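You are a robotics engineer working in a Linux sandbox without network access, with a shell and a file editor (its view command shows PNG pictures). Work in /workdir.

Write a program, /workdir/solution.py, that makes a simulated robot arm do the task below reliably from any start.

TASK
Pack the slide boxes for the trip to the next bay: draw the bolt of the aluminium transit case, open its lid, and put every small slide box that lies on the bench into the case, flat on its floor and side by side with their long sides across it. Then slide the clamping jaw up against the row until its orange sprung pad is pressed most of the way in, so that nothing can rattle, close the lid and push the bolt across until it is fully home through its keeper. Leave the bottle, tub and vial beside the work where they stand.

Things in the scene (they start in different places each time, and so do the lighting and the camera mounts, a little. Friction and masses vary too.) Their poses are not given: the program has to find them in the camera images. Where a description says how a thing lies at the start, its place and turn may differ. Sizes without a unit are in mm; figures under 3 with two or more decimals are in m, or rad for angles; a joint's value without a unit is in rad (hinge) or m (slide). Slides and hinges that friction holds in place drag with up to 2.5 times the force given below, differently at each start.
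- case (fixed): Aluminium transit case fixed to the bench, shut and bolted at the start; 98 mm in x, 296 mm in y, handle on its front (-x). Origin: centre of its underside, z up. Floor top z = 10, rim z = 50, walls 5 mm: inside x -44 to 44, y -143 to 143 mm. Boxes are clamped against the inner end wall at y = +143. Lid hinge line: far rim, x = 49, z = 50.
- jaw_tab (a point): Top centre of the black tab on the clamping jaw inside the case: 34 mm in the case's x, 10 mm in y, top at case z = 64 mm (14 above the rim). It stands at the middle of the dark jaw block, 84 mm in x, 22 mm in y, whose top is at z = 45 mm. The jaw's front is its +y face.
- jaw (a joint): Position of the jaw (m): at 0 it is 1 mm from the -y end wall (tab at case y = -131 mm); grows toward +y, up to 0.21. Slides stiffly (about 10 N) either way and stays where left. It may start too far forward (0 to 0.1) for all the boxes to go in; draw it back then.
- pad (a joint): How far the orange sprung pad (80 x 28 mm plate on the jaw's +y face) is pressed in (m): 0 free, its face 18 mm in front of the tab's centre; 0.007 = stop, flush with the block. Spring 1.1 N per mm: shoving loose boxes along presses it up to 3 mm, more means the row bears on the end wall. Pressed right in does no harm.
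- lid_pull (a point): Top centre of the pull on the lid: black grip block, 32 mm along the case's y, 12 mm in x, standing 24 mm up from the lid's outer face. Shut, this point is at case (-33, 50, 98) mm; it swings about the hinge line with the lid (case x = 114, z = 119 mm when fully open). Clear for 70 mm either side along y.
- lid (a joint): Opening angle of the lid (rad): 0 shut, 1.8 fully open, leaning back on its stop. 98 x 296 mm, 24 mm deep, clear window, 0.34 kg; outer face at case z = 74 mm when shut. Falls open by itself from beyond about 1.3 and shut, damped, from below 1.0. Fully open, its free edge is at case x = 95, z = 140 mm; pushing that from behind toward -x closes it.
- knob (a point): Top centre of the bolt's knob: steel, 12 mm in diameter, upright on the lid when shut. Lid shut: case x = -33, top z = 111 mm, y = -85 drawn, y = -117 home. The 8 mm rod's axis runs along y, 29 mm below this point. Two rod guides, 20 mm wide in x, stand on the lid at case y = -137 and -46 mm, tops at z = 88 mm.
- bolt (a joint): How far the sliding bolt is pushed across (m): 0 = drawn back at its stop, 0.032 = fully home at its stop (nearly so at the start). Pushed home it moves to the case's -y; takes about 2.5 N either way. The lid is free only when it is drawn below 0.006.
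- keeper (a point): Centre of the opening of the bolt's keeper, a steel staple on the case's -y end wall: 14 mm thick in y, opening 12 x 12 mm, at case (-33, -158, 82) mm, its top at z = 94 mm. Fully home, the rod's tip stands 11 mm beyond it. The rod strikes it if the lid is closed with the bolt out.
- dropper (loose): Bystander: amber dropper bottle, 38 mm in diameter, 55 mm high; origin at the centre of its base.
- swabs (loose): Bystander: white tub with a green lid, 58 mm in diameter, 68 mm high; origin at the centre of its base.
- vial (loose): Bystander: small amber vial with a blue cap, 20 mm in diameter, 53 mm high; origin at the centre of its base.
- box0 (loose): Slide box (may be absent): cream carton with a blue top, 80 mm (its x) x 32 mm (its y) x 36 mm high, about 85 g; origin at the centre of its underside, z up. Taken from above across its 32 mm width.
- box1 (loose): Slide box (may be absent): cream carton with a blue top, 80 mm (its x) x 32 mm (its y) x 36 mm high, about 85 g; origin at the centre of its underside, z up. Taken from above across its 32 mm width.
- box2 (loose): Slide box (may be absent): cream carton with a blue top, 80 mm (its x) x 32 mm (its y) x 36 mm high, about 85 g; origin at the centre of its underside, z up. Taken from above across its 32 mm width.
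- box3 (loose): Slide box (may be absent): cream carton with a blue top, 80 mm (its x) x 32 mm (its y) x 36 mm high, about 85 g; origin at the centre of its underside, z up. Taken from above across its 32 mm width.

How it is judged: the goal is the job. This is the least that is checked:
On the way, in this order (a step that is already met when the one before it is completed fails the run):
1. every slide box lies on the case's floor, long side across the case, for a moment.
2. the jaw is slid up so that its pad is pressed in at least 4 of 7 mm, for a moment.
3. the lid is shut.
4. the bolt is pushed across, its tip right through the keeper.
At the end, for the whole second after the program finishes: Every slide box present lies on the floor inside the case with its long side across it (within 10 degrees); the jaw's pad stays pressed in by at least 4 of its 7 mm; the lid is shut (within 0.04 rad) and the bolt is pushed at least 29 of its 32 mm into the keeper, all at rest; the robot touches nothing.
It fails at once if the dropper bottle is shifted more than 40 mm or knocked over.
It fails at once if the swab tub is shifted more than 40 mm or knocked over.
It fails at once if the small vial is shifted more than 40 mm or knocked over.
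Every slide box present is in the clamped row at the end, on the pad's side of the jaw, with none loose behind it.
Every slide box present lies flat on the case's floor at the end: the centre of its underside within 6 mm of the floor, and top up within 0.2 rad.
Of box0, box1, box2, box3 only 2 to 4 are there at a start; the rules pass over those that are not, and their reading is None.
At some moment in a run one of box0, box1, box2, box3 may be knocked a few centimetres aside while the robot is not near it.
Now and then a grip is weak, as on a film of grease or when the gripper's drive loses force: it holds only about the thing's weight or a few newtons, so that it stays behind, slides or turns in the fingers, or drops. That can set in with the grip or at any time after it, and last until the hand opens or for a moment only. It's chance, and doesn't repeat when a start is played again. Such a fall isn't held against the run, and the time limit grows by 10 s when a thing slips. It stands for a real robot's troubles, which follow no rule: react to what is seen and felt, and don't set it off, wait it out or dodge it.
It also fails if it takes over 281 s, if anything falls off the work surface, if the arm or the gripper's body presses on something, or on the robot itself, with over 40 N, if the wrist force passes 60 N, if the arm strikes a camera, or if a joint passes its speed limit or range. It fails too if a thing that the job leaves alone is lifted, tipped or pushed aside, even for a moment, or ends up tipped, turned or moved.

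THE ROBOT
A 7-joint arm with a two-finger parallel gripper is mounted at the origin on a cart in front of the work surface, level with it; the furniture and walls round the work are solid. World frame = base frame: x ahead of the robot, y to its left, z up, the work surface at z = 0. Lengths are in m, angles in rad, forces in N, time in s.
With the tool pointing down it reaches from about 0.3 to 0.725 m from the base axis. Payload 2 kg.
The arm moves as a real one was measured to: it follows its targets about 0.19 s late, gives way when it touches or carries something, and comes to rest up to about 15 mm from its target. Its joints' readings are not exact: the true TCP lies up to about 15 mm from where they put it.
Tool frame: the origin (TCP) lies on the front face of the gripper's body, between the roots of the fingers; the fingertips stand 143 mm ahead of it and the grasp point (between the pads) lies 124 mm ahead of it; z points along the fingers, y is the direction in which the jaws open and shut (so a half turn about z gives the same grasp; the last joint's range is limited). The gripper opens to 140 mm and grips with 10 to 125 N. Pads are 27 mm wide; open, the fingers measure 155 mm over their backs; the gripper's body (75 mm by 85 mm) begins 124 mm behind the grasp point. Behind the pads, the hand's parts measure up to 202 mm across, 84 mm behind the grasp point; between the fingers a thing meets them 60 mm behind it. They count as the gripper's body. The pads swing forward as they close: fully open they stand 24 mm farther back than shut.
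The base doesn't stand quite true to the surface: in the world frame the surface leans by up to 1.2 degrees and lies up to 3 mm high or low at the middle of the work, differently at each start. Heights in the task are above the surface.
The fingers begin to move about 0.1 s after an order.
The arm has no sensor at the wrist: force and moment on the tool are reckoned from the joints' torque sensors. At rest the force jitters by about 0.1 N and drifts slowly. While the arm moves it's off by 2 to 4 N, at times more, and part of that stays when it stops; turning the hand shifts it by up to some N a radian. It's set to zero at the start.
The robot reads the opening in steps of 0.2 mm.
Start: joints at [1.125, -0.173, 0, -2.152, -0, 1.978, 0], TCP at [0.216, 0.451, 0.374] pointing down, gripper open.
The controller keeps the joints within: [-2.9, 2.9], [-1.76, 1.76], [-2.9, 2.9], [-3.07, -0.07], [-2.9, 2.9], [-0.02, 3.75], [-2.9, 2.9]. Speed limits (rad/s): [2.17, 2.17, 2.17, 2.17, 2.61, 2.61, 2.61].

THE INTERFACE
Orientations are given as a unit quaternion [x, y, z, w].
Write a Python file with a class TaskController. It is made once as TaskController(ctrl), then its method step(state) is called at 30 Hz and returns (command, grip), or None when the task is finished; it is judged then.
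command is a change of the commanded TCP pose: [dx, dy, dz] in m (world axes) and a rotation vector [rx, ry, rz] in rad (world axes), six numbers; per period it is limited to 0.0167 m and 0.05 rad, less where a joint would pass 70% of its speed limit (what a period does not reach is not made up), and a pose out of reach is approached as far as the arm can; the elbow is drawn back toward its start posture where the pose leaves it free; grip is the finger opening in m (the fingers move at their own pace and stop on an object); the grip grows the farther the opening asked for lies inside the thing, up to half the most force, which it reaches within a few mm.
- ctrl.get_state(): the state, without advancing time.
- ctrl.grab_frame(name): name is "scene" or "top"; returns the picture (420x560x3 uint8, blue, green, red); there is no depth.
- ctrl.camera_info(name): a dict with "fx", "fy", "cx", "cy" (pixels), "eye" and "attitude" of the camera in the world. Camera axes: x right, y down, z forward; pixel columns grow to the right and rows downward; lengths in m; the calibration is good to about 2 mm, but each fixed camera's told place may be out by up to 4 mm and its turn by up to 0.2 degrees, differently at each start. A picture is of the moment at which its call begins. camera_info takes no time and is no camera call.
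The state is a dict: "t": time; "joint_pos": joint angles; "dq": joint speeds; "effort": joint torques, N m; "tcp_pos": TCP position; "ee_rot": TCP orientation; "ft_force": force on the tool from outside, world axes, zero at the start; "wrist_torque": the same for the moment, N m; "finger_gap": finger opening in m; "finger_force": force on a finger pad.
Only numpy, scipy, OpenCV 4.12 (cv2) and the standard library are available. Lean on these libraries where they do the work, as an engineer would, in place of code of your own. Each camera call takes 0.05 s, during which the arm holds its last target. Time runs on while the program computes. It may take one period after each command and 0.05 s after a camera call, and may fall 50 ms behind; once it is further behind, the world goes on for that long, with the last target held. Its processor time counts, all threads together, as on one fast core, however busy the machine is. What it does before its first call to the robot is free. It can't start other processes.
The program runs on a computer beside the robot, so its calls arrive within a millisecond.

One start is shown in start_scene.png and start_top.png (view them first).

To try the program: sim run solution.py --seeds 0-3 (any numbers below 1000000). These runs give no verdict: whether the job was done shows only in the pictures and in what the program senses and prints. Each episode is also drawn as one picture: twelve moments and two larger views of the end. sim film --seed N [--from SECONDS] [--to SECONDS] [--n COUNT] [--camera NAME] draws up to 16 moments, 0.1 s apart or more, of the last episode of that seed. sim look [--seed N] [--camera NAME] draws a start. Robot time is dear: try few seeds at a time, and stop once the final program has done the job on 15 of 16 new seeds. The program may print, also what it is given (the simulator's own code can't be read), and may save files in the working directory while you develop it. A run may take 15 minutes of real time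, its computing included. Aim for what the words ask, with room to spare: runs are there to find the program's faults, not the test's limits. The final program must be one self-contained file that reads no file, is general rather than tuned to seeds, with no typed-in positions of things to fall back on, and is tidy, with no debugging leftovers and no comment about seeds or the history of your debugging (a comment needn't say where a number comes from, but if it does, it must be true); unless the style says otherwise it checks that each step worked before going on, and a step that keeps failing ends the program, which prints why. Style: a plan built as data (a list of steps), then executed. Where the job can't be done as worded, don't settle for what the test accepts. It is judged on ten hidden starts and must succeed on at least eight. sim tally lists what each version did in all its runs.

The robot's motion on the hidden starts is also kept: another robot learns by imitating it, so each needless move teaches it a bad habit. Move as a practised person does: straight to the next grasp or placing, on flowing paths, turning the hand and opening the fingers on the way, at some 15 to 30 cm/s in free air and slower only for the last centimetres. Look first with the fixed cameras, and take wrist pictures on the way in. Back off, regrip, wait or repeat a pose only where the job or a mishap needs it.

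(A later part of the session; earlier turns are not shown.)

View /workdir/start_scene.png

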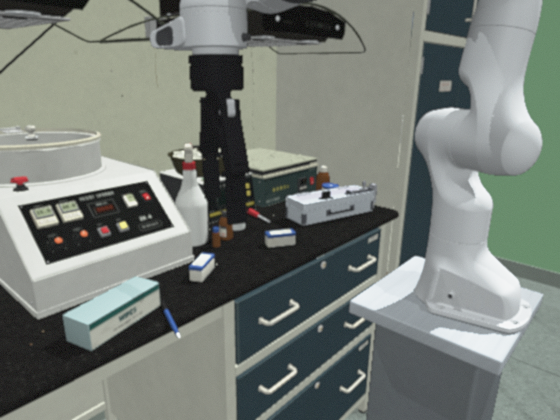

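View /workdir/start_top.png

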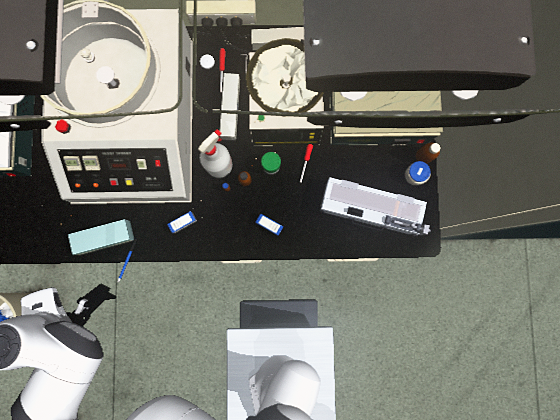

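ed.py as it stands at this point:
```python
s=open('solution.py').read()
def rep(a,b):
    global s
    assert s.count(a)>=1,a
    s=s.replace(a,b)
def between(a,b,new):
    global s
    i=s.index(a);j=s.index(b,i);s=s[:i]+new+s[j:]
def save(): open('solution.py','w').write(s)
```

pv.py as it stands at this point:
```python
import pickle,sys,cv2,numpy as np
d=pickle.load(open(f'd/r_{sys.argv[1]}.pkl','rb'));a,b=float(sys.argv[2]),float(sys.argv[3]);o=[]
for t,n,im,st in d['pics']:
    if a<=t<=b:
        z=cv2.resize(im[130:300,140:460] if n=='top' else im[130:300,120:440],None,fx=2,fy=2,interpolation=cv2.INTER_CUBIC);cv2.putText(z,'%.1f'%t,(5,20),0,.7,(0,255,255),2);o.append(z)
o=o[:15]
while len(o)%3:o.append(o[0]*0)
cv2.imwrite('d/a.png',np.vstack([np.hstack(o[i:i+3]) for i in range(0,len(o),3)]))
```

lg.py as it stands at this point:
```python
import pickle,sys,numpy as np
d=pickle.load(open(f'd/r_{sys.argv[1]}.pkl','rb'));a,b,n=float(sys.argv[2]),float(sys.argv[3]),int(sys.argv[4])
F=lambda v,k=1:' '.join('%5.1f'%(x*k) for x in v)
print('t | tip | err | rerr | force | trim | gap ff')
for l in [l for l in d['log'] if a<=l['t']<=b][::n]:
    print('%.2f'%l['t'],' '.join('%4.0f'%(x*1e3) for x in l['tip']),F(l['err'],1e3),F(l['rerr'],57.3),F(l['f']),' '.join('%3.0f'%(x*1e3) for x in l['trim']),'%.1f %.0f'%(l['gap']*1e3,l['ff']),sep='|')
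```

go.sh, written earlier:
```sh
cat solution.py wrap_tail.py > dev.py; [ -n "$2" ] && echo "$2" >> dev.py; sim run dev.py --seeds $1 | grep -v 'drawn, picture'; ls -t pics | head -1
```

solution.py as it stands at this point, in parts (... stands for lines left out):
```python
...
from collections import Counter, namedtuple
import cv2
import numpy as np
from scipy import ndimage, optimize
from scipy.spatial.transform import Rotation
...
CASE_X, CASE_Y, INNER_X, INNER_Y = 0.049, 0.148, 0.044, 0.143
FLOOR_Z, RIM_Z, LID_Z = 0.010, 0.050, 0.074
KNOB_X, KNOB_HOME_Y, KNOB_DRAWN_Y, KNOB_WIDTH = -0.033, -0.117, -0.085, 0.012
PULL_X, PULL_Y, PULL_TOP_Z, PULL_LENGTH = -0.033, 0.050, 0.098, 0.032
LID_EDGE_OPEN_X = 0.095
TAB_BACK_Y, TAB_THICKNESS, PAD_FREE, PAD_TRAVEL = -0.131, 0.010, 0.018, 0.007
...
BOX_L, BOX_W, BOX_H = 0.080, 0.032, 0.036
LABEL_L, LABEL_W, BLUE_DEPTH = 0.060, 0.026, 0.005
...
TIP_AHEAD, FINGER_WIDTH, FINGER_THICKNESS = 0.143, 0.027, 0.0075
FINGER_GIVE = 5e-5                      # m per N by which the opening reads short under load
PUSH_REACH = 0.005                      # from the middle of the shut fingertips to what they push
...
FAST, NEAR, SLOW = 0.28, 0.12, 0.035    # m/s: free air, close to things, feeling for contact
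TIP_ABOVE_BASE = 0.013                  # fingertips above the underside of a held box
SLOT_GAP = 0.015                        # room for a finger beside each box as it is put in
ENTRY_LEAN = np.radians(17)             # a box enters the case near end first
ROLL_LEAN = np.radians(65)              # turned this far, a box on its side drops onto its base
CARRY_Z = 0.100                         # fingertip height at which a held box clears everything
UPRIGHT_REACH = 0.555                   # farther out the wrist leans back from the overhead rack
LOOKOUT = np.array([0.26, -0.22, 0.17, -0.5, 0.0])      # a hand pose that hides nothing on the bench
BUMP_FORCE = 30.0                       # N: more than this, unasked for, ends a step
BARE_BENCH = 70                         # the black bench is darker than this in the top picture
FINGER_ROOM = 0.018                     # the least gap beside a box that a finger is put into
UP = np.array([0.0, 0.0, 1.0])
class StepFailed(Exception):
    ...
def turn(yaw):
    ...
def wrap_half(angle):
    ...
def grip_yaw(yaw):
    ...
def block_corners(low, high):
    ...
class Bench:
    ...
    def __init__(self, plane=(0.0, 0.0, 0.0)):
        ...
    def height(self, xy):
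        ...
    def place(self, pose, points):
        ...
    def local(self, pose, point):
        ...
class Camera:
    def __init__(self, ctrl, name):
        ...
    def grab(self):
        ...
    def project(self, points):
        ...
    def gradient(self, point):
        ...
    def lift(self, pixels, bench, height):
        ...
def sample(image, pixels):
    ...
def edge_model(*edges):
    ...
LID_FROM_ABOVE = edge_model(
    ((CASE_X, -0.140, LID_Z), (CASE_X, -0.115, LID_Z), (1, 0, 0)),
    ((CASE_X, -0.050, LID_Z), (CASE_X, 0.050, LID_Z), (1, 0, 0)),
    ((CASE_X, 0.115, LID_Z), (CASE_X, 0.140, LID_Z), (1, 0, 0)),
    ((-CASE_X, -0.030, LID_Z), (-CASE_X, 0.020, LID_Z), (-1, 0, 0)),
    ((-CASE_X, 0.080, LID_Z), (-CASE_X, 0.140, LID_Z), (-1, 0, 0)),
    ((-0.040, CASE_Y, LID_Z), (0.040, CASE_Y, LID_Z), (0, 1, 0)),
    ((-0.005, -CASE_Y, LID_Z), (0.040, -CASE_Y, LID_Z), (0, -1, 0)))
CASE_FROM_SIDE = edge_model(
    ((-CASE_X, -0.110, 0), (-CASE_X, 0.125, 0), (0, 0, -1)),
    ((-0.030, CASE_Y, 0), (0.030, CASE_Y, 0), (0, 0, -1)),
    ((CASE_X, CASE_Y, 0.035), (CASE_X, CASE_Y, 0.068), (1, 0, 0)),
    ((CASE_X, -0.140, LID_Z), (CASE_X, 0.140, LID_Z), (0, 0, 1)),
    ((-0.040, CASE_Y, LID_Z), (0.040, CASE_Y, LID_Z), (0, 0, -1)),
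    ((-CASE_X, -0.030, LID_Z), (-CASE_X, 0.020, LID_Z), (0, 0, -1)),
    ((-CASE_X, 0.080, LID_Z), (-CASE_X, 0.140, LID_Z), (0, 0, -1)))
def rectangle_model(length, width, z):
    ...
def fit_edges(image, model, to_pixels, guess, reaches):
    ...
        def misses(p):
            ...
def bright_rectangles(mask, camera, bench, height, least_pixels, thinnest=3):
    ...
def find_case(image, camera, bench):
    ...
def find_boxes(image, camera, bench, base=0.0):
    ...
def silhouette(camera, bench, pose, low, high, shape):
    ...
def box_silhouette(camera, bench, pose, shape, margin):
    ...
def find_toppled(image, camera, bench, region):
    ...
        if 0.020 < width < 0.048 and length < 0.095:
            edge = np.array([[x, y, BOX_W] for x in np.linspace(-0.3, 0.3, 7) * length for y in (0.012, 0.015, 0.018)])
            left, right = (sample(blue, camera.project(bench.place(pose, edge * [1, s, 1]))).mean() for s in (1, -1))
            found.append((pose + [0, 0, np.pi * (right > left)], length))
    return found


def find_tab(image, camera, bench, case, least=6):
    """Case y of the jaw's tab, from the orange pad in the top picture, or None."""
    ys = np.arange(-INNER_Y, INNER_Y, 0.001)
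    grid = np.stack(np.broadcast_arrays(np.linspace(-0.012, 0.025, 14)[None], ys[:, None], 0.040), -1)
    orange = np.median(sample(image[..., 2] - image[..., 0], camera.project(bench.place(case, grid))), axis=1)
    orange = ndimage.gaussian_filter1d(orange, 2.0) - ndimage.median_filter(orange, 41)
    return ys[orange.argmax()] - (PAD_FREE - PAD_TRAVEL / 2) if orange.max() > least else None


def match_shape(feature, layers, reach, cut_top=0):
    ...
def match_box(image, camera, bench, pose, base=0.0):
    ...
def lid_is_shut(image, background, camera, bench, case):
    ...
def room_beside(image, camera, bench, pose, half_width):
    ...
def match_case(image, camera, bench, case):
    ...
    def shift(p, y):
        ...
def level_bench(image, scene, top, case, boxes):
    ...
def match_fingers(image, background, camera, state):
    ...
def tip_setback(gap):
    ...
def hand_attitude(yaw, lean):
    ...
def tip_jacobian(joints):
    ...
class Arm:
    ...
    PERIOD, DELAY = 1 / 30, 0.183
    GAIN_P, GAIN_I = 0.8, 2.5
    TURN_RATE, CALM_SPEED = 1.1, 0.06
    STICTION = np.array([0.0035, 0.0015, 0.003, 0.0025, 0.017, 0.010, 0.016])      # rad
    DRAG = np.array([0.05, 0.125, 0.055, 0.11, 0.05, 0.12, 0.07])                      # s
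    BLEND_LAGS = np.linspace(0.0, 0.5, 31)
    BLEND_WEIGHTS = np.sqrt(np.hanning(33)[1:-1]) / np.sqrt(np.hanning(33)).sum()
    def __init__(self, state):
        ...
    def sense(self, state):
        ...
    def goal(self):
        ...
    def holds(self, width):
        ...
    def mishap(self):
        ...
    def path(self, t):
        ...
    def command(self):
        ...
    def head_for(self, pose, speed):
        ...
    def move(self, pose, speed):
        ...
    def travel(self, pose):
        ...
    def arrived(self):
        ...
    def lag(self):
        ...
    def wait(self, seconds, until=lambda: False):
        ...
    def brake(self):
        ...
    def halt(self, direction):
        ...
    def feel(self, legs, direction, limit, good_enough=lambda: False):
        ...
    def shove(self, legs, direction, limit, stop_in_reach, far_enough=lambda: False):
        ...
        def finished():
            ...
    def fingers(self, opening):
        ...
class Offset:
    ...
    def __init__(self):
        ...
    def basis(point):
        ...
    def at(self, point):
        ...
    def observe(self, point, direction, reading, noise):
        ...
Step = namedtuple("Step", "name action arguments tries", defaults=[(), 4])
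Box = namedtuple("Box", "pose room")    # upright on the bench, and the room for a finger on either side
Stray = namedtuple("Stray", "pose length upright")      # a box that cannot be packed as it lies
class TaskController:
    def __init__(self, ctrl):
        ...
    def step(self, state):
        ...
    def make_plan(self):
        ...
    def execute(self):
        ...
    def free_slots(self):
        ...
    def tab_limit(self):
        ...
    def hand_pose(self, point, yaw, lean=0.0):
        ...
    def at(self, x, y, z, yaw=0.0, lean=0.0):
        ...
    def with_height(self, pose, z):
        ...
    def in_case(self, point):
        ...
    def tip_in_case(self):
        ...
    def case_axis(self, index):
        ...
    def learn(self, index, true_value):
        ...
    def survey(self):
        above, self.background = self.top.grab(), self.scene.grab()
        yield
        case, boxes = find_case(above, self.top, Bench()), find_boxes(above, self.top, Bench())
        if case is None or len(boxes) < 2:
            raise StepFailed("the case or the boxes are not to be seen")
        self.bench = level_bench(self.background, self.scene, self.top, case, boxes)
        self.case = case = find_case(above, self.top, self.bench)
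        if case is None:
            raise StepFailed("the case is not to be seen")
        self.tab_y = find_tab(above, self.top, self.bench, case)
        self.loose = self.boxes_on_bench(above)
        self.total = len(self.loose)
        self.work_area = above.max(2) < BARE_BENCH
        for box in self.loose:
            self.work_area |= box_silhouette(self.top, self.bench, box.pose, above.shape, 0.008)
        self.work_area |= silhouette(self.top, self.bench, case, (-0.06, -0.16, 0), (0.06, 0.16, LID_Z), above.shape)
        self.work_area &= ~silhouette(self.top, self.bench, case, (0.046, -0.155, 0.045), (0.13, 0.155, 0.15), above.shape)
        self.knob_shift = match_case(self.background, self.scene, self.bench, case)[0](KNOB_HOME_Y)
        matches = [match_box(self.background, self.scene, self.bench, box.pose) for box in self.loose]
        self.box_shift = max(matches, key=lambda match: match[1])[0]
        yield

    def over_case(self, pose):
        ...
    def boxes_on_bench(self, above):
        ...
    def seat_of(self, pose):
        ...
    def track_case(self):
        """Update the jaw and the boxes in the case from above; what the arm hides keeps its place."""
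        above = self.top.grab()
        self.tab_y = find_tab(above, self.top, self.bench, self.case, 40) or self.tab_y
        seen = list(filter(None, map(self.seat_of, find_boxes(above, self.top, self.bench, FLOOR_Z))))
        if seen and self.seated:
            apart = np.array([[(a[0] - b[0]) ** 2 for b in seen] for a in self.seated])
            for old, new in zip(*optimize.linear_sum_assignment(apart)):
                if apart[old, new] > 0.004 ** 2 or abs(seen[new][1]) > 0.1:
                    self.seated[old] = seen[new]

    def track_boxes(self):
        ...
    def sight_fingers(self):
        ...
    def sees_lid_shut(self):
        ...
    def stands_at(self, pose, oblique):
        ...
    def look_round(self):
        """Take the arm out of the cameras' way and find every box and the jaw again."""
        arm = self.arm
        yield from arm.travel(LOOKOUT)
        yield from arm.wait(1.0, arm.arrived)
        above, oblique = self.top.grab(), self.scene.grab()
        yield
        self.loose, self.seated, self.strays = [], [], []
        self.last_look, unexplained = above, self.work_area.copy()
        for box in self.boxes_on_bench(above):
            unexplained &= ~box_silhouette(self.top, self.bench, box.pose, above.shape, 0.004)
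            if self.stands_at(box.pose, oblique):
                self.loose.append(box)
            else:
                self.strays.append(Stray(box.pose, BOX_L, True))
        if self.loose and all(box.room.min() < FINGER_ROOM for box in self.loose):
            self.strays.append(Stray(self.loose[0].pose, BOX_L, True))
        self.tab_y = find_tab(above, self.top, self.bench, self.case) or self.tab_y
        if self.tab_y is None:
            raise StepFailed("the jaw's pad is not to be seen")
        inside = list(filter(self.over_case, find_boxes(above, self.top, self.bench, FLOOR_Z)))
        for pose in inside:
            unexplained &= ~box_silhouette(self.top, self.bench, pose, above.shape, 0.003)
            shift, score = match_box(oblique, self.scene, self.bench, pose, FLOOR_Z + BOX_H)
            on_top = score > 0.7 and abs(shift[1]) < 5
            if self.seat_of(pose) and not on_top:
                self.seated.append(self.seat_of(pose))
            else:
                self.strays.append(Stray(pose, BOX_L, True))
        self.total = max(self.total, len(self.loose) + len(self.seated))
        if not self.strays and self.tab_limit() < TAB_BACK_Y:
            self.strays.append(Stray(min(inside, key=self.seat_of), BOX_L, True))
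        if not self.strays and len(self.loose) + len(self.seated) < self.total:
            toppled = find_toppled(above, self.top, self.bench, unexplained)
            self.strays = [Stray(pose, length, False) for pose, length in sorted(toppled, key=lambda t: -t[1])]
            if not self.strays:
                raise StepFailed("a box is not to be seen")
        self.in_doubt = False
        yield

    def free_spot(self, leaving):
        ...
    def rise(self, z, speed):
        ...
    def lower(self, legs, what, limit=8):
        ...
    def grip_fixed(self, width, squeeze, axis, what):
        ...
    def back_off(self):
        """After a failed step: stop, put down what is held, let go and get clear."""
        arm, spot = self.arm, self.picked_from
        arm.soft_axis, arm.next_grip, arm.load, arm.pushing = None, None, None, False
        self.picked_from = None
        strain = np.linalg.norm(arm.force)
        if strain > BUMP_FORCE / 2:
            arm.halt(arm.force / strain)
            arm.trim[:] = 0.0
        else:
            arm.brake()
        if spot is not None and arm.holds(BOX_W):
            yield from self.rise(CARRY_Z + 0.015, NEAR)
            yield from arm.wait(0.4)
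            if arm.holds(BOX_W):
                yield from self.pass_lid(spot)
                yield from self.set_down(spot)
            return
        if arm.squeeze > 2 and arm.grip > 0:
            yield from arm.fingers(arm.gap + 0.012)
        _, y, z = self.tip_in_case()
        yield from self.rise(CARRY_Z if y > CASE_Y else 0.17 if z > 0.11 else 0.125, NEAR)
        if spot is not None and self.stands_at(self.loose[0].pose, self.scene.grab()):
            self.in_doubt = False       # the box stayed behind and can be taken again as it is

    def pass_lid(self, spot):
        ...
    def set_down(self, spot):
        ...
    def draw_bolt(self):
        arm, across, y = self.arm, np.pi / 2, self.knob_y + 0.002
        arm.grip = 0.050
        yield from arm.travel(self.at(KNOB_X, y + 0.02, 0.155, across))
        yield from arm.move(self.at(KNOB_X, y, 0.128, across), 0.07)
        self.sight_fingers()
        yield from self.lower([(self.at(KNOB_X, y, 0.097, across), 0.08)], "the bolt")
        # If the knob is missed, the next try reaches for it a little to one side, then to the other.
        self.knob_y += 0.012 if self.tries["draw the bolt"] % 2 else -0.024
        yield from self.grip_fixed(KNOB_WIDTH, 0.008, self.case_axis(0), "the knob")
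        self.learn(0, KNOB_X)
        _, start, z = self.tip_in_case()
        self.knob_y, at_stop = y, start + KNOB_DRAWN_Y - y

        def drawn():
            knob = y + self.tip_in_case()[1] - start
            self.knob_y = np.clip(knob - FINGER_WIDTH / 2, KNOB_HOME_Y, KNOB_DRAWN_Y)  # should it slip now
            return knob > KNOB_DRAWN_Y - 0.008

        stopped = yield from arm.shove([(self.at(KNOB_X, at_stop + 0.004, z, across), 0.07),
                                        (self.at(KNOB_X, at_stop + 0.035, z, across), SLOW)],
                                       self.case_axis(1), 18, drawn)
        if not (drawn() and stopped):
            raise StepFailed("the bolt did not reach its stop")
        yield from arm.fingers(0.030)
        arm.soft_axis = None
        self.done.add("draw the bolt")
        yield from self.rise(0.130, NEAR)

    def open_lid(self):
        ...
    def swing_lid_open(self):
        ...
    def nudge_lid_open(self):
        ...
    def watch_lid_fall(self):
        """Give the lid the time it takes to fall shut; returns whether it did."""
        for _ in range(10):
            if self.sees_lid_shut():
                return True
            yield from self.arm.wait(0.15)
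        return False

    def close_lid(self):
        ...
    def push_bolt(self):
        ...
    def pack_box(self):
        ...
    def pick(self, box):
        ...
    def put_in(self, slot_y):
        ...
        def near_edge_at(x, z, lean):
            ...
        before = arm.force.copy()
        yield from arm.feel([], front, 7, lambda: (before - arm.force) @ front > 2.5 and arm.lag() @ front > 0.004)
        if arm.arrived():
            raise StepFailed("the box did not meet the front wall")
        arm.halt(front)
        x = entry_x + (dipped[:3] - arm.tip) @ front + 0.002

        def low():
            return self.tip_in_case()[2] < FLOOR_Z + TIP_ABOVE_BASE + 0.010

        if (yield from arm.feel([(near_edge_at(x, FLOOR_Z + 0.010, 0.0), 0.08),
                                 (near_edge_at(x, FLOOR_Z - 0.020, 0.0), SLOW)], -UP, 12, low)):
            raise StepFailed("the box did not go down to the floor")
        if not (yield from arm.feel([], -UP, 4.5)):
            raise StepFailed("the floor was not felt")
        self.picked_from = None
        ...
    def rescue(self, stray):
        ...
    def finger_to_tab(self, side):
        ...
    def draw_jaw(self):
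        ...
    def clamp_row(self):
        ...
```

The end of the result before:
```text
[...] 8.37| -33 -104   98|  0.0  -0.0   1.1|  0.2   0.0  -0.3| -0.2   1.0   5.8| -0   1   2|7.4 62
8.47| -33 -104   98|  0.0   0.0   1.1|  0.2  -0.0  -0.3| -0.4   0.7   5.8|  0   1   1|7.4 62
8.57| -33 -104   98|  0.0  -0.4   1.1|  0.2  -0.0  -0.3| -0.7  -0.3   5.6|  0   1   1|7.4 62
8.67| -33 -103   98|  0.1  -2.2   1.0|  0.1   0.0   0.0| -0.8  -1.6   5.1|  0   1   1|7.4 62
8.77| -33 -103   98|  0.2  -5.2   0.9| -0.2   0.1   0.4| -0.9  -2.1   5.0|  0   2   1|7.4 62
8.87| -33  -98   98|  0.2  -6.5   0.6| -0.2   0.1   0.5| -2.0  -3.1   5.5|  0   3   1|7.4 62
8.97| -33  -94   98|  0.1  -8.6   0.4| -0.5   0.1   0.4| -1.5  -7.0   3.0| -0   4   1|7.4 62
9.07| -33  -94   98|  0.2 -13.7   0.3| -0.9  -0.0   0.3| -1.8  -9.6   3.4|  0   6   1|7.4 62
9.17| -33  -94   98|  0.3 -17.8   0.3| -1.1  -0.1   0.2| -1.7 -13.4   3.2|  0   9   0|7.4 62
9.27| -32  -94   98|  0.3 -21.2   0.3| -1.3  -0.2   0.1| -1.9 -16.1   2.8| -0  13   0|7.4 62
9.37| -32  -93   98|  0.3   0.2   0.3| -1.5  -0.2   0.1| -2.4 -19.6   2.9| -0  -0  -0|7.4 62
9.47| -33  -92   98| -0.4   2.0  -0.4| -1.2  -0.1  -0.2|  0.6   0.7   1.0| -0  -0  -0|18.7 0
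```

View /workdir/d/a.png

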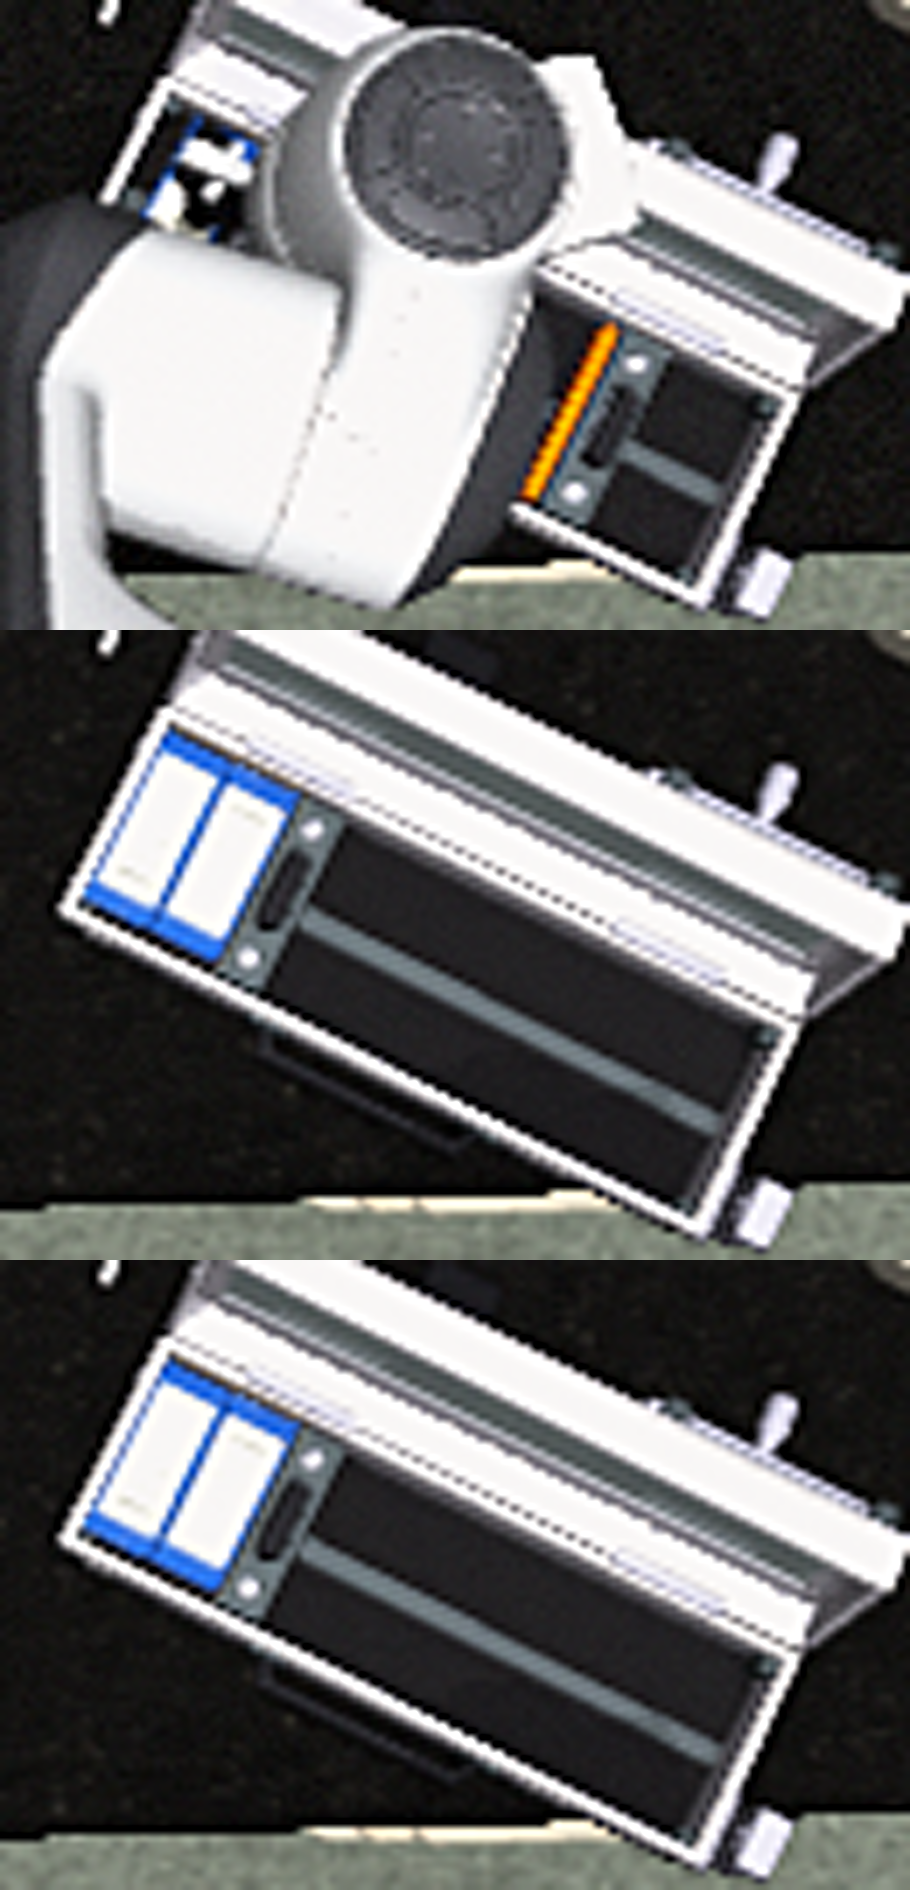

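```bash
cd /workdir; python3 - <<'E'
from ed import *
rep('''        if not (drawn() and stopped):''','''        if not (stopped and (drawn() or self.tries["draw the bolt"] > 1)):''')
rep("np.clip(knob - FINGER_WIDTH / 2, KNOB_HOME_Y, KNOB_DRAWN_Y)  # should it slip now","np.clip(knob - 0.009, KNOB_HOME_Y, KNOB_DRAWN_Y)      # where to regrip after a slip")
rep("def find_tab(image, camera, bench, case, least=6):","def find_tab(image, camera, bench, case, least=40):")
rep("find_tab(above, self.top, self.bench, self.case, 40)","find_tab(above, self.top, self.bench, self.case)")
rep("self.tab_y = find_tab(above, self.top, self.bench, case)","self.tab_y = find_tab(above, self.top, self.bench, case, least=6)   # faint through the window")
save()
E
sh go.sh 1,0 "SLIP={'cde6ce':[(KNOB_WIDTH,1,-.1),(PULL_LENGTH,0,.035)],'58f802':[(PULL_LENGTH,0,.018)]}"
```

```text
seed 1: ran (50.38 s, 0.19 s of it while the program computed)
  peaks (forces smoothed over 0.04 s; joint_speed as a share of its limit): {'wrist_N': 30.16, 'joint_speed': 0.55}
  printed:
    5.9 s, draw the bolt: it slipped out of the fingers
    14.2 s, open the lid: it slipped out of the fingers
    Done: the boxes are clamped and the case is shut and bolted.
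     | 0.0 survey the bench | 0.3 draw the bolt | 6.1 draw the bolt y=-89.0 | 9.9 open the lid off[ 5. -9.  5.] n=2 jaw=0.005 case[ 0.51 -0.24 -0.28] | 14.6 open the lid off[  4. -13.   4.] n=2 jaw=0.005 case[ 0.51 -0.24 -0.28] | 20.5 pack box 1 x=-6.3 z=28.2 | 27.6 pack box 2 x=-3.5 z=25.8 | 36.8 clamp the row y=58.7 | 42.3 close the lid (jaw err 0.7) | 45.6 push the bolt home y=-105.2
    key cde6ce
seed 0: ran (53.97 s, 0.23 s of it while the program computed)
  peaks (forces smoothed over 0.04 s; joint_speed as a share of its limit): {'wrist_N': 28.92, 'joint_speed': 0.5}
  printed:
    11.0 s, open the lid: it slipped out of the fingers
    Done: the boxes are clamped and the case is shut and bolted.
     | 0.0 survey the bench | 0.3 draw the bolt y=-82.7 | 6.8 open the lid off[ 0. -7.  4.] n=3 jaw=0.051 case[ 0.45 -0.22 -0.52] | 11.4 open the lid off[-0. -8.  4.] n=3 jaw=0.051 case[ 0.45 -0.22 -0.52] | 16.5 pack box 1 x=-6.2 z=23.6 | 23.8 pack box 2 x=-2.6 z=30.7 | 31.5 pack box 3 x=-10.3 z=22.8 | 41.3 clamp the row y=27.7 | 45.8 close the lid (jaw err 1.7) | 48.9 push the bolt home y=-106.5
    key 58f802
2 run
film_40_1.png
```

```bash
cd /workdir; python3 pv.py 58f802 11 18; cp d/a.png d/b.png; python3 pv.py cde6ce 14 22;  python3 lg.py 58f802 29.2 31.6 3; sim film --seed 1 --from 42.5 --to 44.5 --n 4 --camera top
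```

View /workdir/d/a.png

```text
t | tip | err | rerr | force | trim | gap ff
29.23|  -1   64   87| -1.6  -1.2  -1.4| -0.4  -0.1   0.0|  5.2  -4.9  -0.0| -1   4   2|28.2 68
29.32|  -1   64   77| -1.6  -1.2  -2.5| -0.3  -0.0  -0.0|  5.9  -4.4   0.0| -1   5   2|28.2 68
29.43|  -1   64   69| -1.4  -1.0  -2.8| -0.4   0.1   0.0|  5.7  -4.1  -1.1| -1   5   2|28.2 68
29.52|  -1   64   63| -0.9  -0.7  -2.5| -0.4   0.1   0.1|  5.5  -3.9  -1.3| -0   5   3|28.2 68
29.62|  -2   65   60| -0.0  -0.2  -1.6| -0.4   0.1   0.2|  5.8  -4.1  -1.7| -0   5   3|28.2 68
29.73|  -2   65   60|  2.8   0.3  -0.5| -0.3  -0.1   0.3|  6.9  -3.7  -0.7| -1   5   3|28.2 68
29.82|  -3   65   60|  0.0   0.2   0.1| -0.3  -0.3   0.3|  8.3  -3.3  -0.8| -0   5   3|28.2 68
29.93|  -3   65   62| -0.5   0.3   1.6| -0.1  -0.5   0.2|  6.5  -3.2  -0.9|  0   5   3|28.2 68
30.02|  -3   66   62| -0.2   0.5   2.0|  0.4  -0.4  -0.5|  6.2  -3.6  -0.3|  0   5   3|28.2 68
30.12|  -3   65   61| -0.1   0.1   1.4|  0.6  -0.2  -0.6|  6.6  -3.3   0.3|  0   5   2|28.2 68
30.23|  -2   64   60| -0.1  -0.9   1.2|  0.3  -0.1  -0.3|  6.9  -2.3   0.6|  0   5   2|28.2 68
30.32|  -2   63   58| -0.2  -1.9   1.6| -0.1  -0.1  -0.1|  7.9  -2.6   1.1|  0   5   2|28.2 68
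30.43|  -1   62   55| -0.4  -2.9   2.3| -0.3  -0.1  -0.2|  9.0  -2.6   0.9|  0   6   1|28.2 68
30.52|  -0   62   51| -0.8  -3.4   2.4| -0.3  -0.1  -0.2|  9.2  -3.7   1.0|  0   6   1|28.2 68
30.62|   0   62   46| -1.3  -3.0   1.4| -0.3   0.0  -0.2|  8.5  -3.9   0.4|  1   7   0|28.2 68
30.73|   1   63   40| -2.0  -1.9  -0.4| -0.2   0.1  -0.1|  6.7  -2.9   0.6|  1   7   0|28.2 68
30.82|   1   64   34| -3.0  -0.7  -2.5| -0.1   0.2  -0.2|  6.2  -3.0   1.4|  1   7   1|28.2 68
30.93|   2   65   31| -2.5   0.0  -1.4| -0.0   0.2  -0.2|  4.9  -4.3   4.3|  2   7   1|28.2 68
31.02|   6   66   31|  1.2   1.1   1.9|  0.2  -0.3  -0.2|  4.6  -4.6   7.9|  2   7   1|28.2 69
31.12|   6   66   31|  1.6   1.3  -0.1|  0.3  -0.3  -0.1|  2.2  -5.8  10.9|  2   7   0|28.2 69
31.23|   6   67   30|  1.0   1.5  -0.3|  0.3  -0.2  -0.1|  6.2  -4.3   0.3|  1   7   0|38.6 0
31.32|   5   67   30|  0.6   2.2  -0.7|  0.3  -0.2  -0.0|  6.4  -4.0  -0.1|  1   6   0|38.9 0
31.43|   5   68   30|  0.5   2.7  -0.8|  0.3  -0.2   0.0|  6.5  -4.0   0.1|  1   5   0|38.9 0
31.52|   5   67   30|  0.3   2.4  -1.0|  0.3  -0.1  -0.0|  6.4  -3.9  -0.1|  1   5   1|38.9 0
picture: /workdir/pics/part_3_1.png
```

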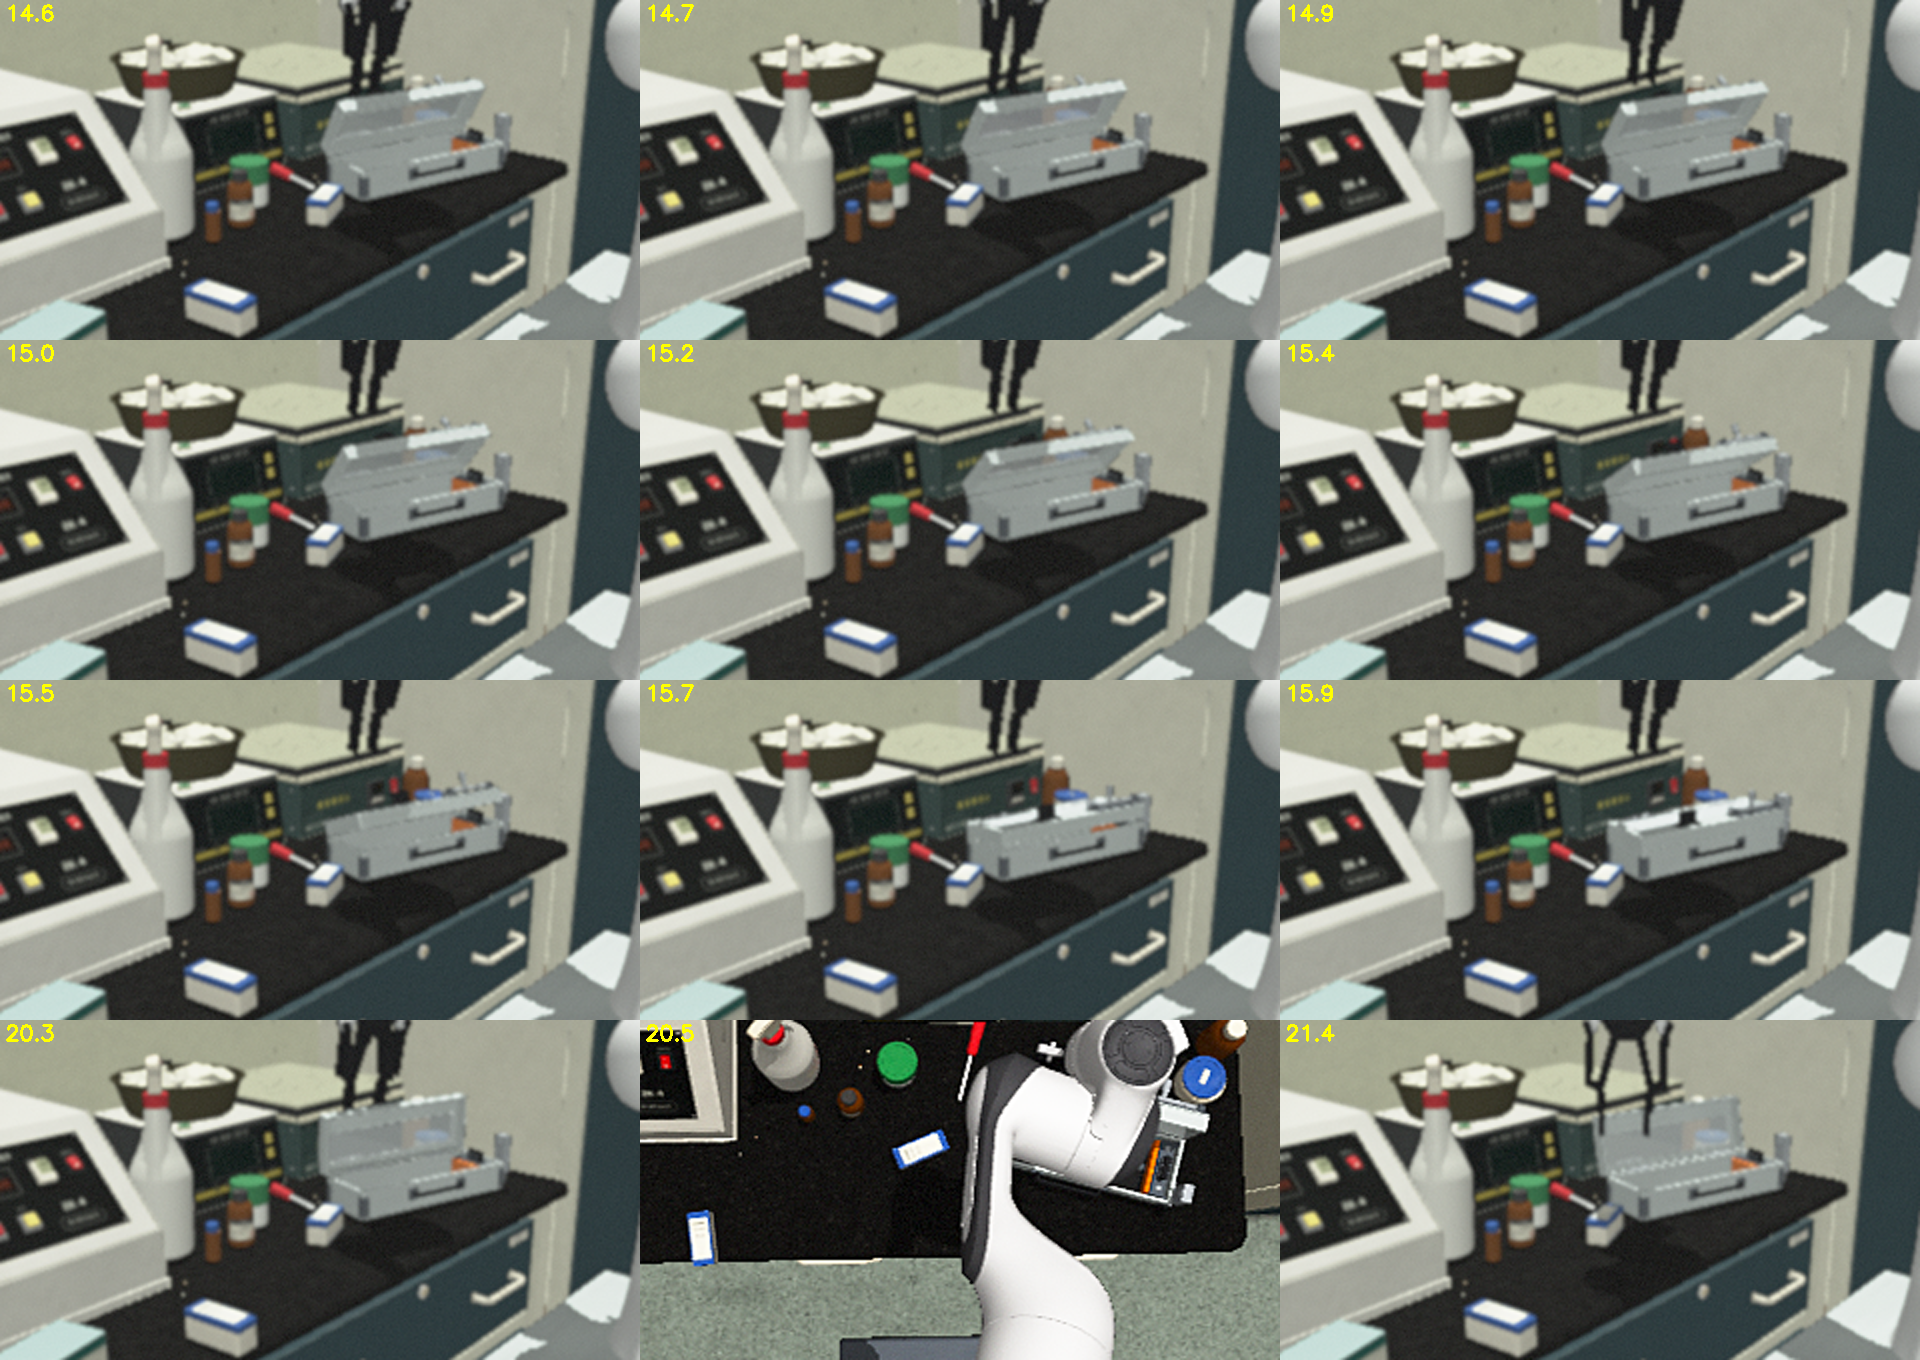

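```bash
cd /workdir; python3 - <<'E'
from ed import *
rep("for _ in range(10):\n            if self.sees","for _ in range(16):\n            if self.sees")
between("        def low():","        self.picked_from = None\n        yield from arm.fingers(BOX_W + 0.007)",'''        def above_floor():
            return self.tip_in_case()[2] - FLOOR_Z - TIP_ABOVE_BASE

        # The wall may rub on the way down, so a light touch counts only near the floor.
        stopped = yield from arm.feel([(near_edge_at(x, FLOOR_Z + 0.010, 0.0), 0.08),
                                       (near_edge_at(x, FLOOR_Z - 0.020, 0.0), SLOW)], -UP, 12,
                                      lambda: above_floor() < 0.010)
        stopped = stopped or (yield from arm.feel([], -UP, 4.5))
        if not stopped or above_floor() > 0.015:
            raise StepFailed("the box did not come to stand on the floor")
''')
save()
E
cat solution.py > dev2.py; cat >> dev2.py <<'E'
import pickle,hashlib
_B=TaskController
class TaskController(_B):
    def execute(s):
        a=s.top.grab()
        try: yield from s.survey()
        except StepFailed as e: print('FAIL',e)
        pickle.dump((a.astype(np.uint8),s.background.astype(np.uint8),s.ctrl.camera_info('top'),s.ctrl.camera_info('scene'),s.case,s.bench.plane,s.loose and [b.pose for b in s.loose],s.tab_y),open('/workdir/d/v_%s.pkl'%hashlib.md5(str(s.top.eye).encode()).hexdigest()[:6],'wb'))
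        m=[match_box(s.background,s.scene,s.bench,b.pose) for b in s.loose]
        print('R',s.case.round(2),'n',s.total,'jaw',s.tab_y and round(s.tab_y+.131,3),[k for k in(8,12,20) if find_tab(a,s.top,s.bench,s.case,k)],'share %.2f'%match_case(s.background,s.scene,s.bench,s.case)[1],'room',min(b.room.min() for b in s.loose).round(3),[(round(float(np.linalg.norm(x-s.box_shift)),1),round(y,2)) for x,y in m])
E
sim run dev2.py --seeds 100-123 | grep -E 'R \[|FAIL|Error'; python3 - <<'E'
import pickle,glob,cv2,numpy as np,solution as S
class C:
    def __init__(s,d): s.d=d
    def camera_info(s,n): return s.d
o=[]
for f in glob.glob('d/v_*.pkl'):
    a,b,ti,si,case,pl,L,tab=pickle.load(open(f,'rb'));T=S.Camera(C(ti),'top');B=S.Bench(pl);a=a.copy()
    for p in L: cv2.circle(a,tuple(T.project(B.place(p,[0,0,.036])).round().astype(int)),3,(0,0,255),-1)
    if tab: cv2.circle(a,tuple(T.project(B.place(case,[0,tab+.0145,.04])).round().astype(int)),2,(0,160,0),-1)
    o.append(cv2.resize(a[130:290,120:460],None,fx=1.4,fy=1.4))
cv2.imwrite('d/a.png',np.vstack([np.hstack(o[i:i+4]) for i in range(0,24,4)]))
E
```

View /workdir/d/a.png

```text
    R [ 0.45 -0.2  -0.51] n 2 jaw 0.009 [8, 12, 20] share 0.77 room 0.026 [(0.0, 0.95), (1.0, 0.57)]
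    R [ 0.45 -0.21 -0.37] n 2 jaw 0.054 [8, 12] share 0.77 room 0.04 [(0.0, 0.93), (0.6, 0.78)]
    R [ 0.44 -0.19 -0.44] n 4 jaw 0.084 [8, 12, 20] share 0.76 room 0.04 [(1.5, 0.94), (0.0, 0.97), (1.7, 0.94), (1.1, 0.95)]
    R [ 0.44 -0.21 -0.3 ] n 3 jaw 0.016 [8, 12] share 0.77 room 0.04 [(0.0, 0.97), (1.1, 0.96), (0.6, 0.97)]
    R [ 0.44 -0.19 -0.49] n 2 jaw 0.056 [8, 12, 20] share 0.79 room 0.04 [(0.2, 0.96), (0.0, 0.97)]
    R [ 0.45 -0.16 -0.39] n 3 jaw 0.068 [8, 12, 20] share 0.77 room 0.02 [(0.8, 0.96), (1.0, 0.95), (0.0, 0.97)]
    R [ 0.45 -0.23 -0.4 ] n 2 jaw 0.091 [8, 12] share 0.74 room 0.04 [(0.0, 0.97), (0.4, 0.97)]
    R [ 0.44 -0.2  -0.33] n 2 jaw 0.101 [8, 12, 20] share 0.77 room 0.04 [(0.2, 0.96), (0.0, 0.97)]
    R [ 0.45 -0.19 -0.43] n 2 jaw 0.095 [8, 12, 20] share 0.82 room 0.028 [(0.0, 0.96), (0.6, 0.75)]
    R [ 0.44 -0.18 -0.43] n 4 jaw 0.097 [8, 12, 20] share 0.77 room 0.038 [(0.5, 0.95), (0.0, 0.96), (0.6, 0.93), (0.2, 0.95)]
    R [ 0.44 -0.2  -0.39] n 4 jaw 0.036 [8, 12, 20] share 0.60 room 0.024 [(0.2, 0.92), (0.4, 0.94), (0.2, 0.93), (0.0, 0.95)]
    R [ 0.43 -0.22 -0.35] n 3 jaw 0.014 [8, 12, 20] share 0.79 room 0.04 [(0.0, 0.96), (0.4, 0.94), (0.9, 0.95)]
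    R [ 0.43 -0.17 -0.52] n 4 jaw 0.011 [8, 12, 20] share 0.72 room 0.026 [(0.0, 0.77), (0.4, 0.96), (0.2, 0.72), (0.0, 0.97)]
    R [ 0.44 -0.22 -0.36] n 4 jaw 0.084 [8, 12, 20] share 0.77 room 0.028 [(0.5, 0.96), (0.6, 0.97), (0.0, 0.97), (0.2, 0.72)]
    R [ 0.44 -0.23 -0.34] n 4 jaw 0.003 [8, 12, 20] share 0.76 room 0.026 [(0.0, 0.95), (0.5, 0.92), (0.9, 0.95), (0.5, 0.95)]
    R [ 0.52 -0.27 -0.31] n 4 jaw 0.037 [8, 12, 20] share 0.77 room 0.03 [(0.0, 0.97), (0.2, 0.8), (0.0, 0.96), (0.2, 0.97)]
    R [ 0.43 -0.17 -0.28] n 4 jaw 0.071 [8, 12, 20] share 0.80 room 0.036 [(0.0, 0.94), (0.0, 0.94), (0.2, 0.94), (0.0, 0.97)]
    R [ 0.44 -0.22 -0.43] n 3 jaw 0.097 [8, 12, 20] share 0.73 room 0.036 [(0.0, 0.97), (0.8, 0.94), (1.0, 0.72)]
    R [ 0.44 -0.17 -0.47] n 2 jaw 0.095 [8, 12, 20] share 0.78 room 0.04 [(0.0, 0.96), (0.0, 0.86)]
    R [ 0.45 -0.18 -0.49] n 2 jaw 0.096 [8, 12] share 0.77 room 0.04 [(0.6, 0.96), (0.0, 0.96)]
    R [ 0.45 -0.23 -0.35] n 2 jaw 0.041 [8, 12, 20] share 0.77 room 0.04 [(0.0, 0.97), (3.0, 0.46)]
    R [ 0.44 -0.22 -0.37] n 3 jaw 0.096 [8, 12, 20] share 0.74 room 0.04 [(0.6, 0.93), (0.4, 0.96), (0.0, 0.97)]
    R [ 0.44 -0.22 -0.47] n 3 jaw 0.034 [8, 12, 20] share 0.74 room 0.04 [(0.2, 0.95), (0.0, 0.95), (0.2, 0.94)]
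    R [ 0.45 -0.23 -0.47] n 3 jaw 0.082 [8] share 0.63 room 0.04 [(0.0, 0.97), (0.7, 0.91), (0.4, 0.95)]
```

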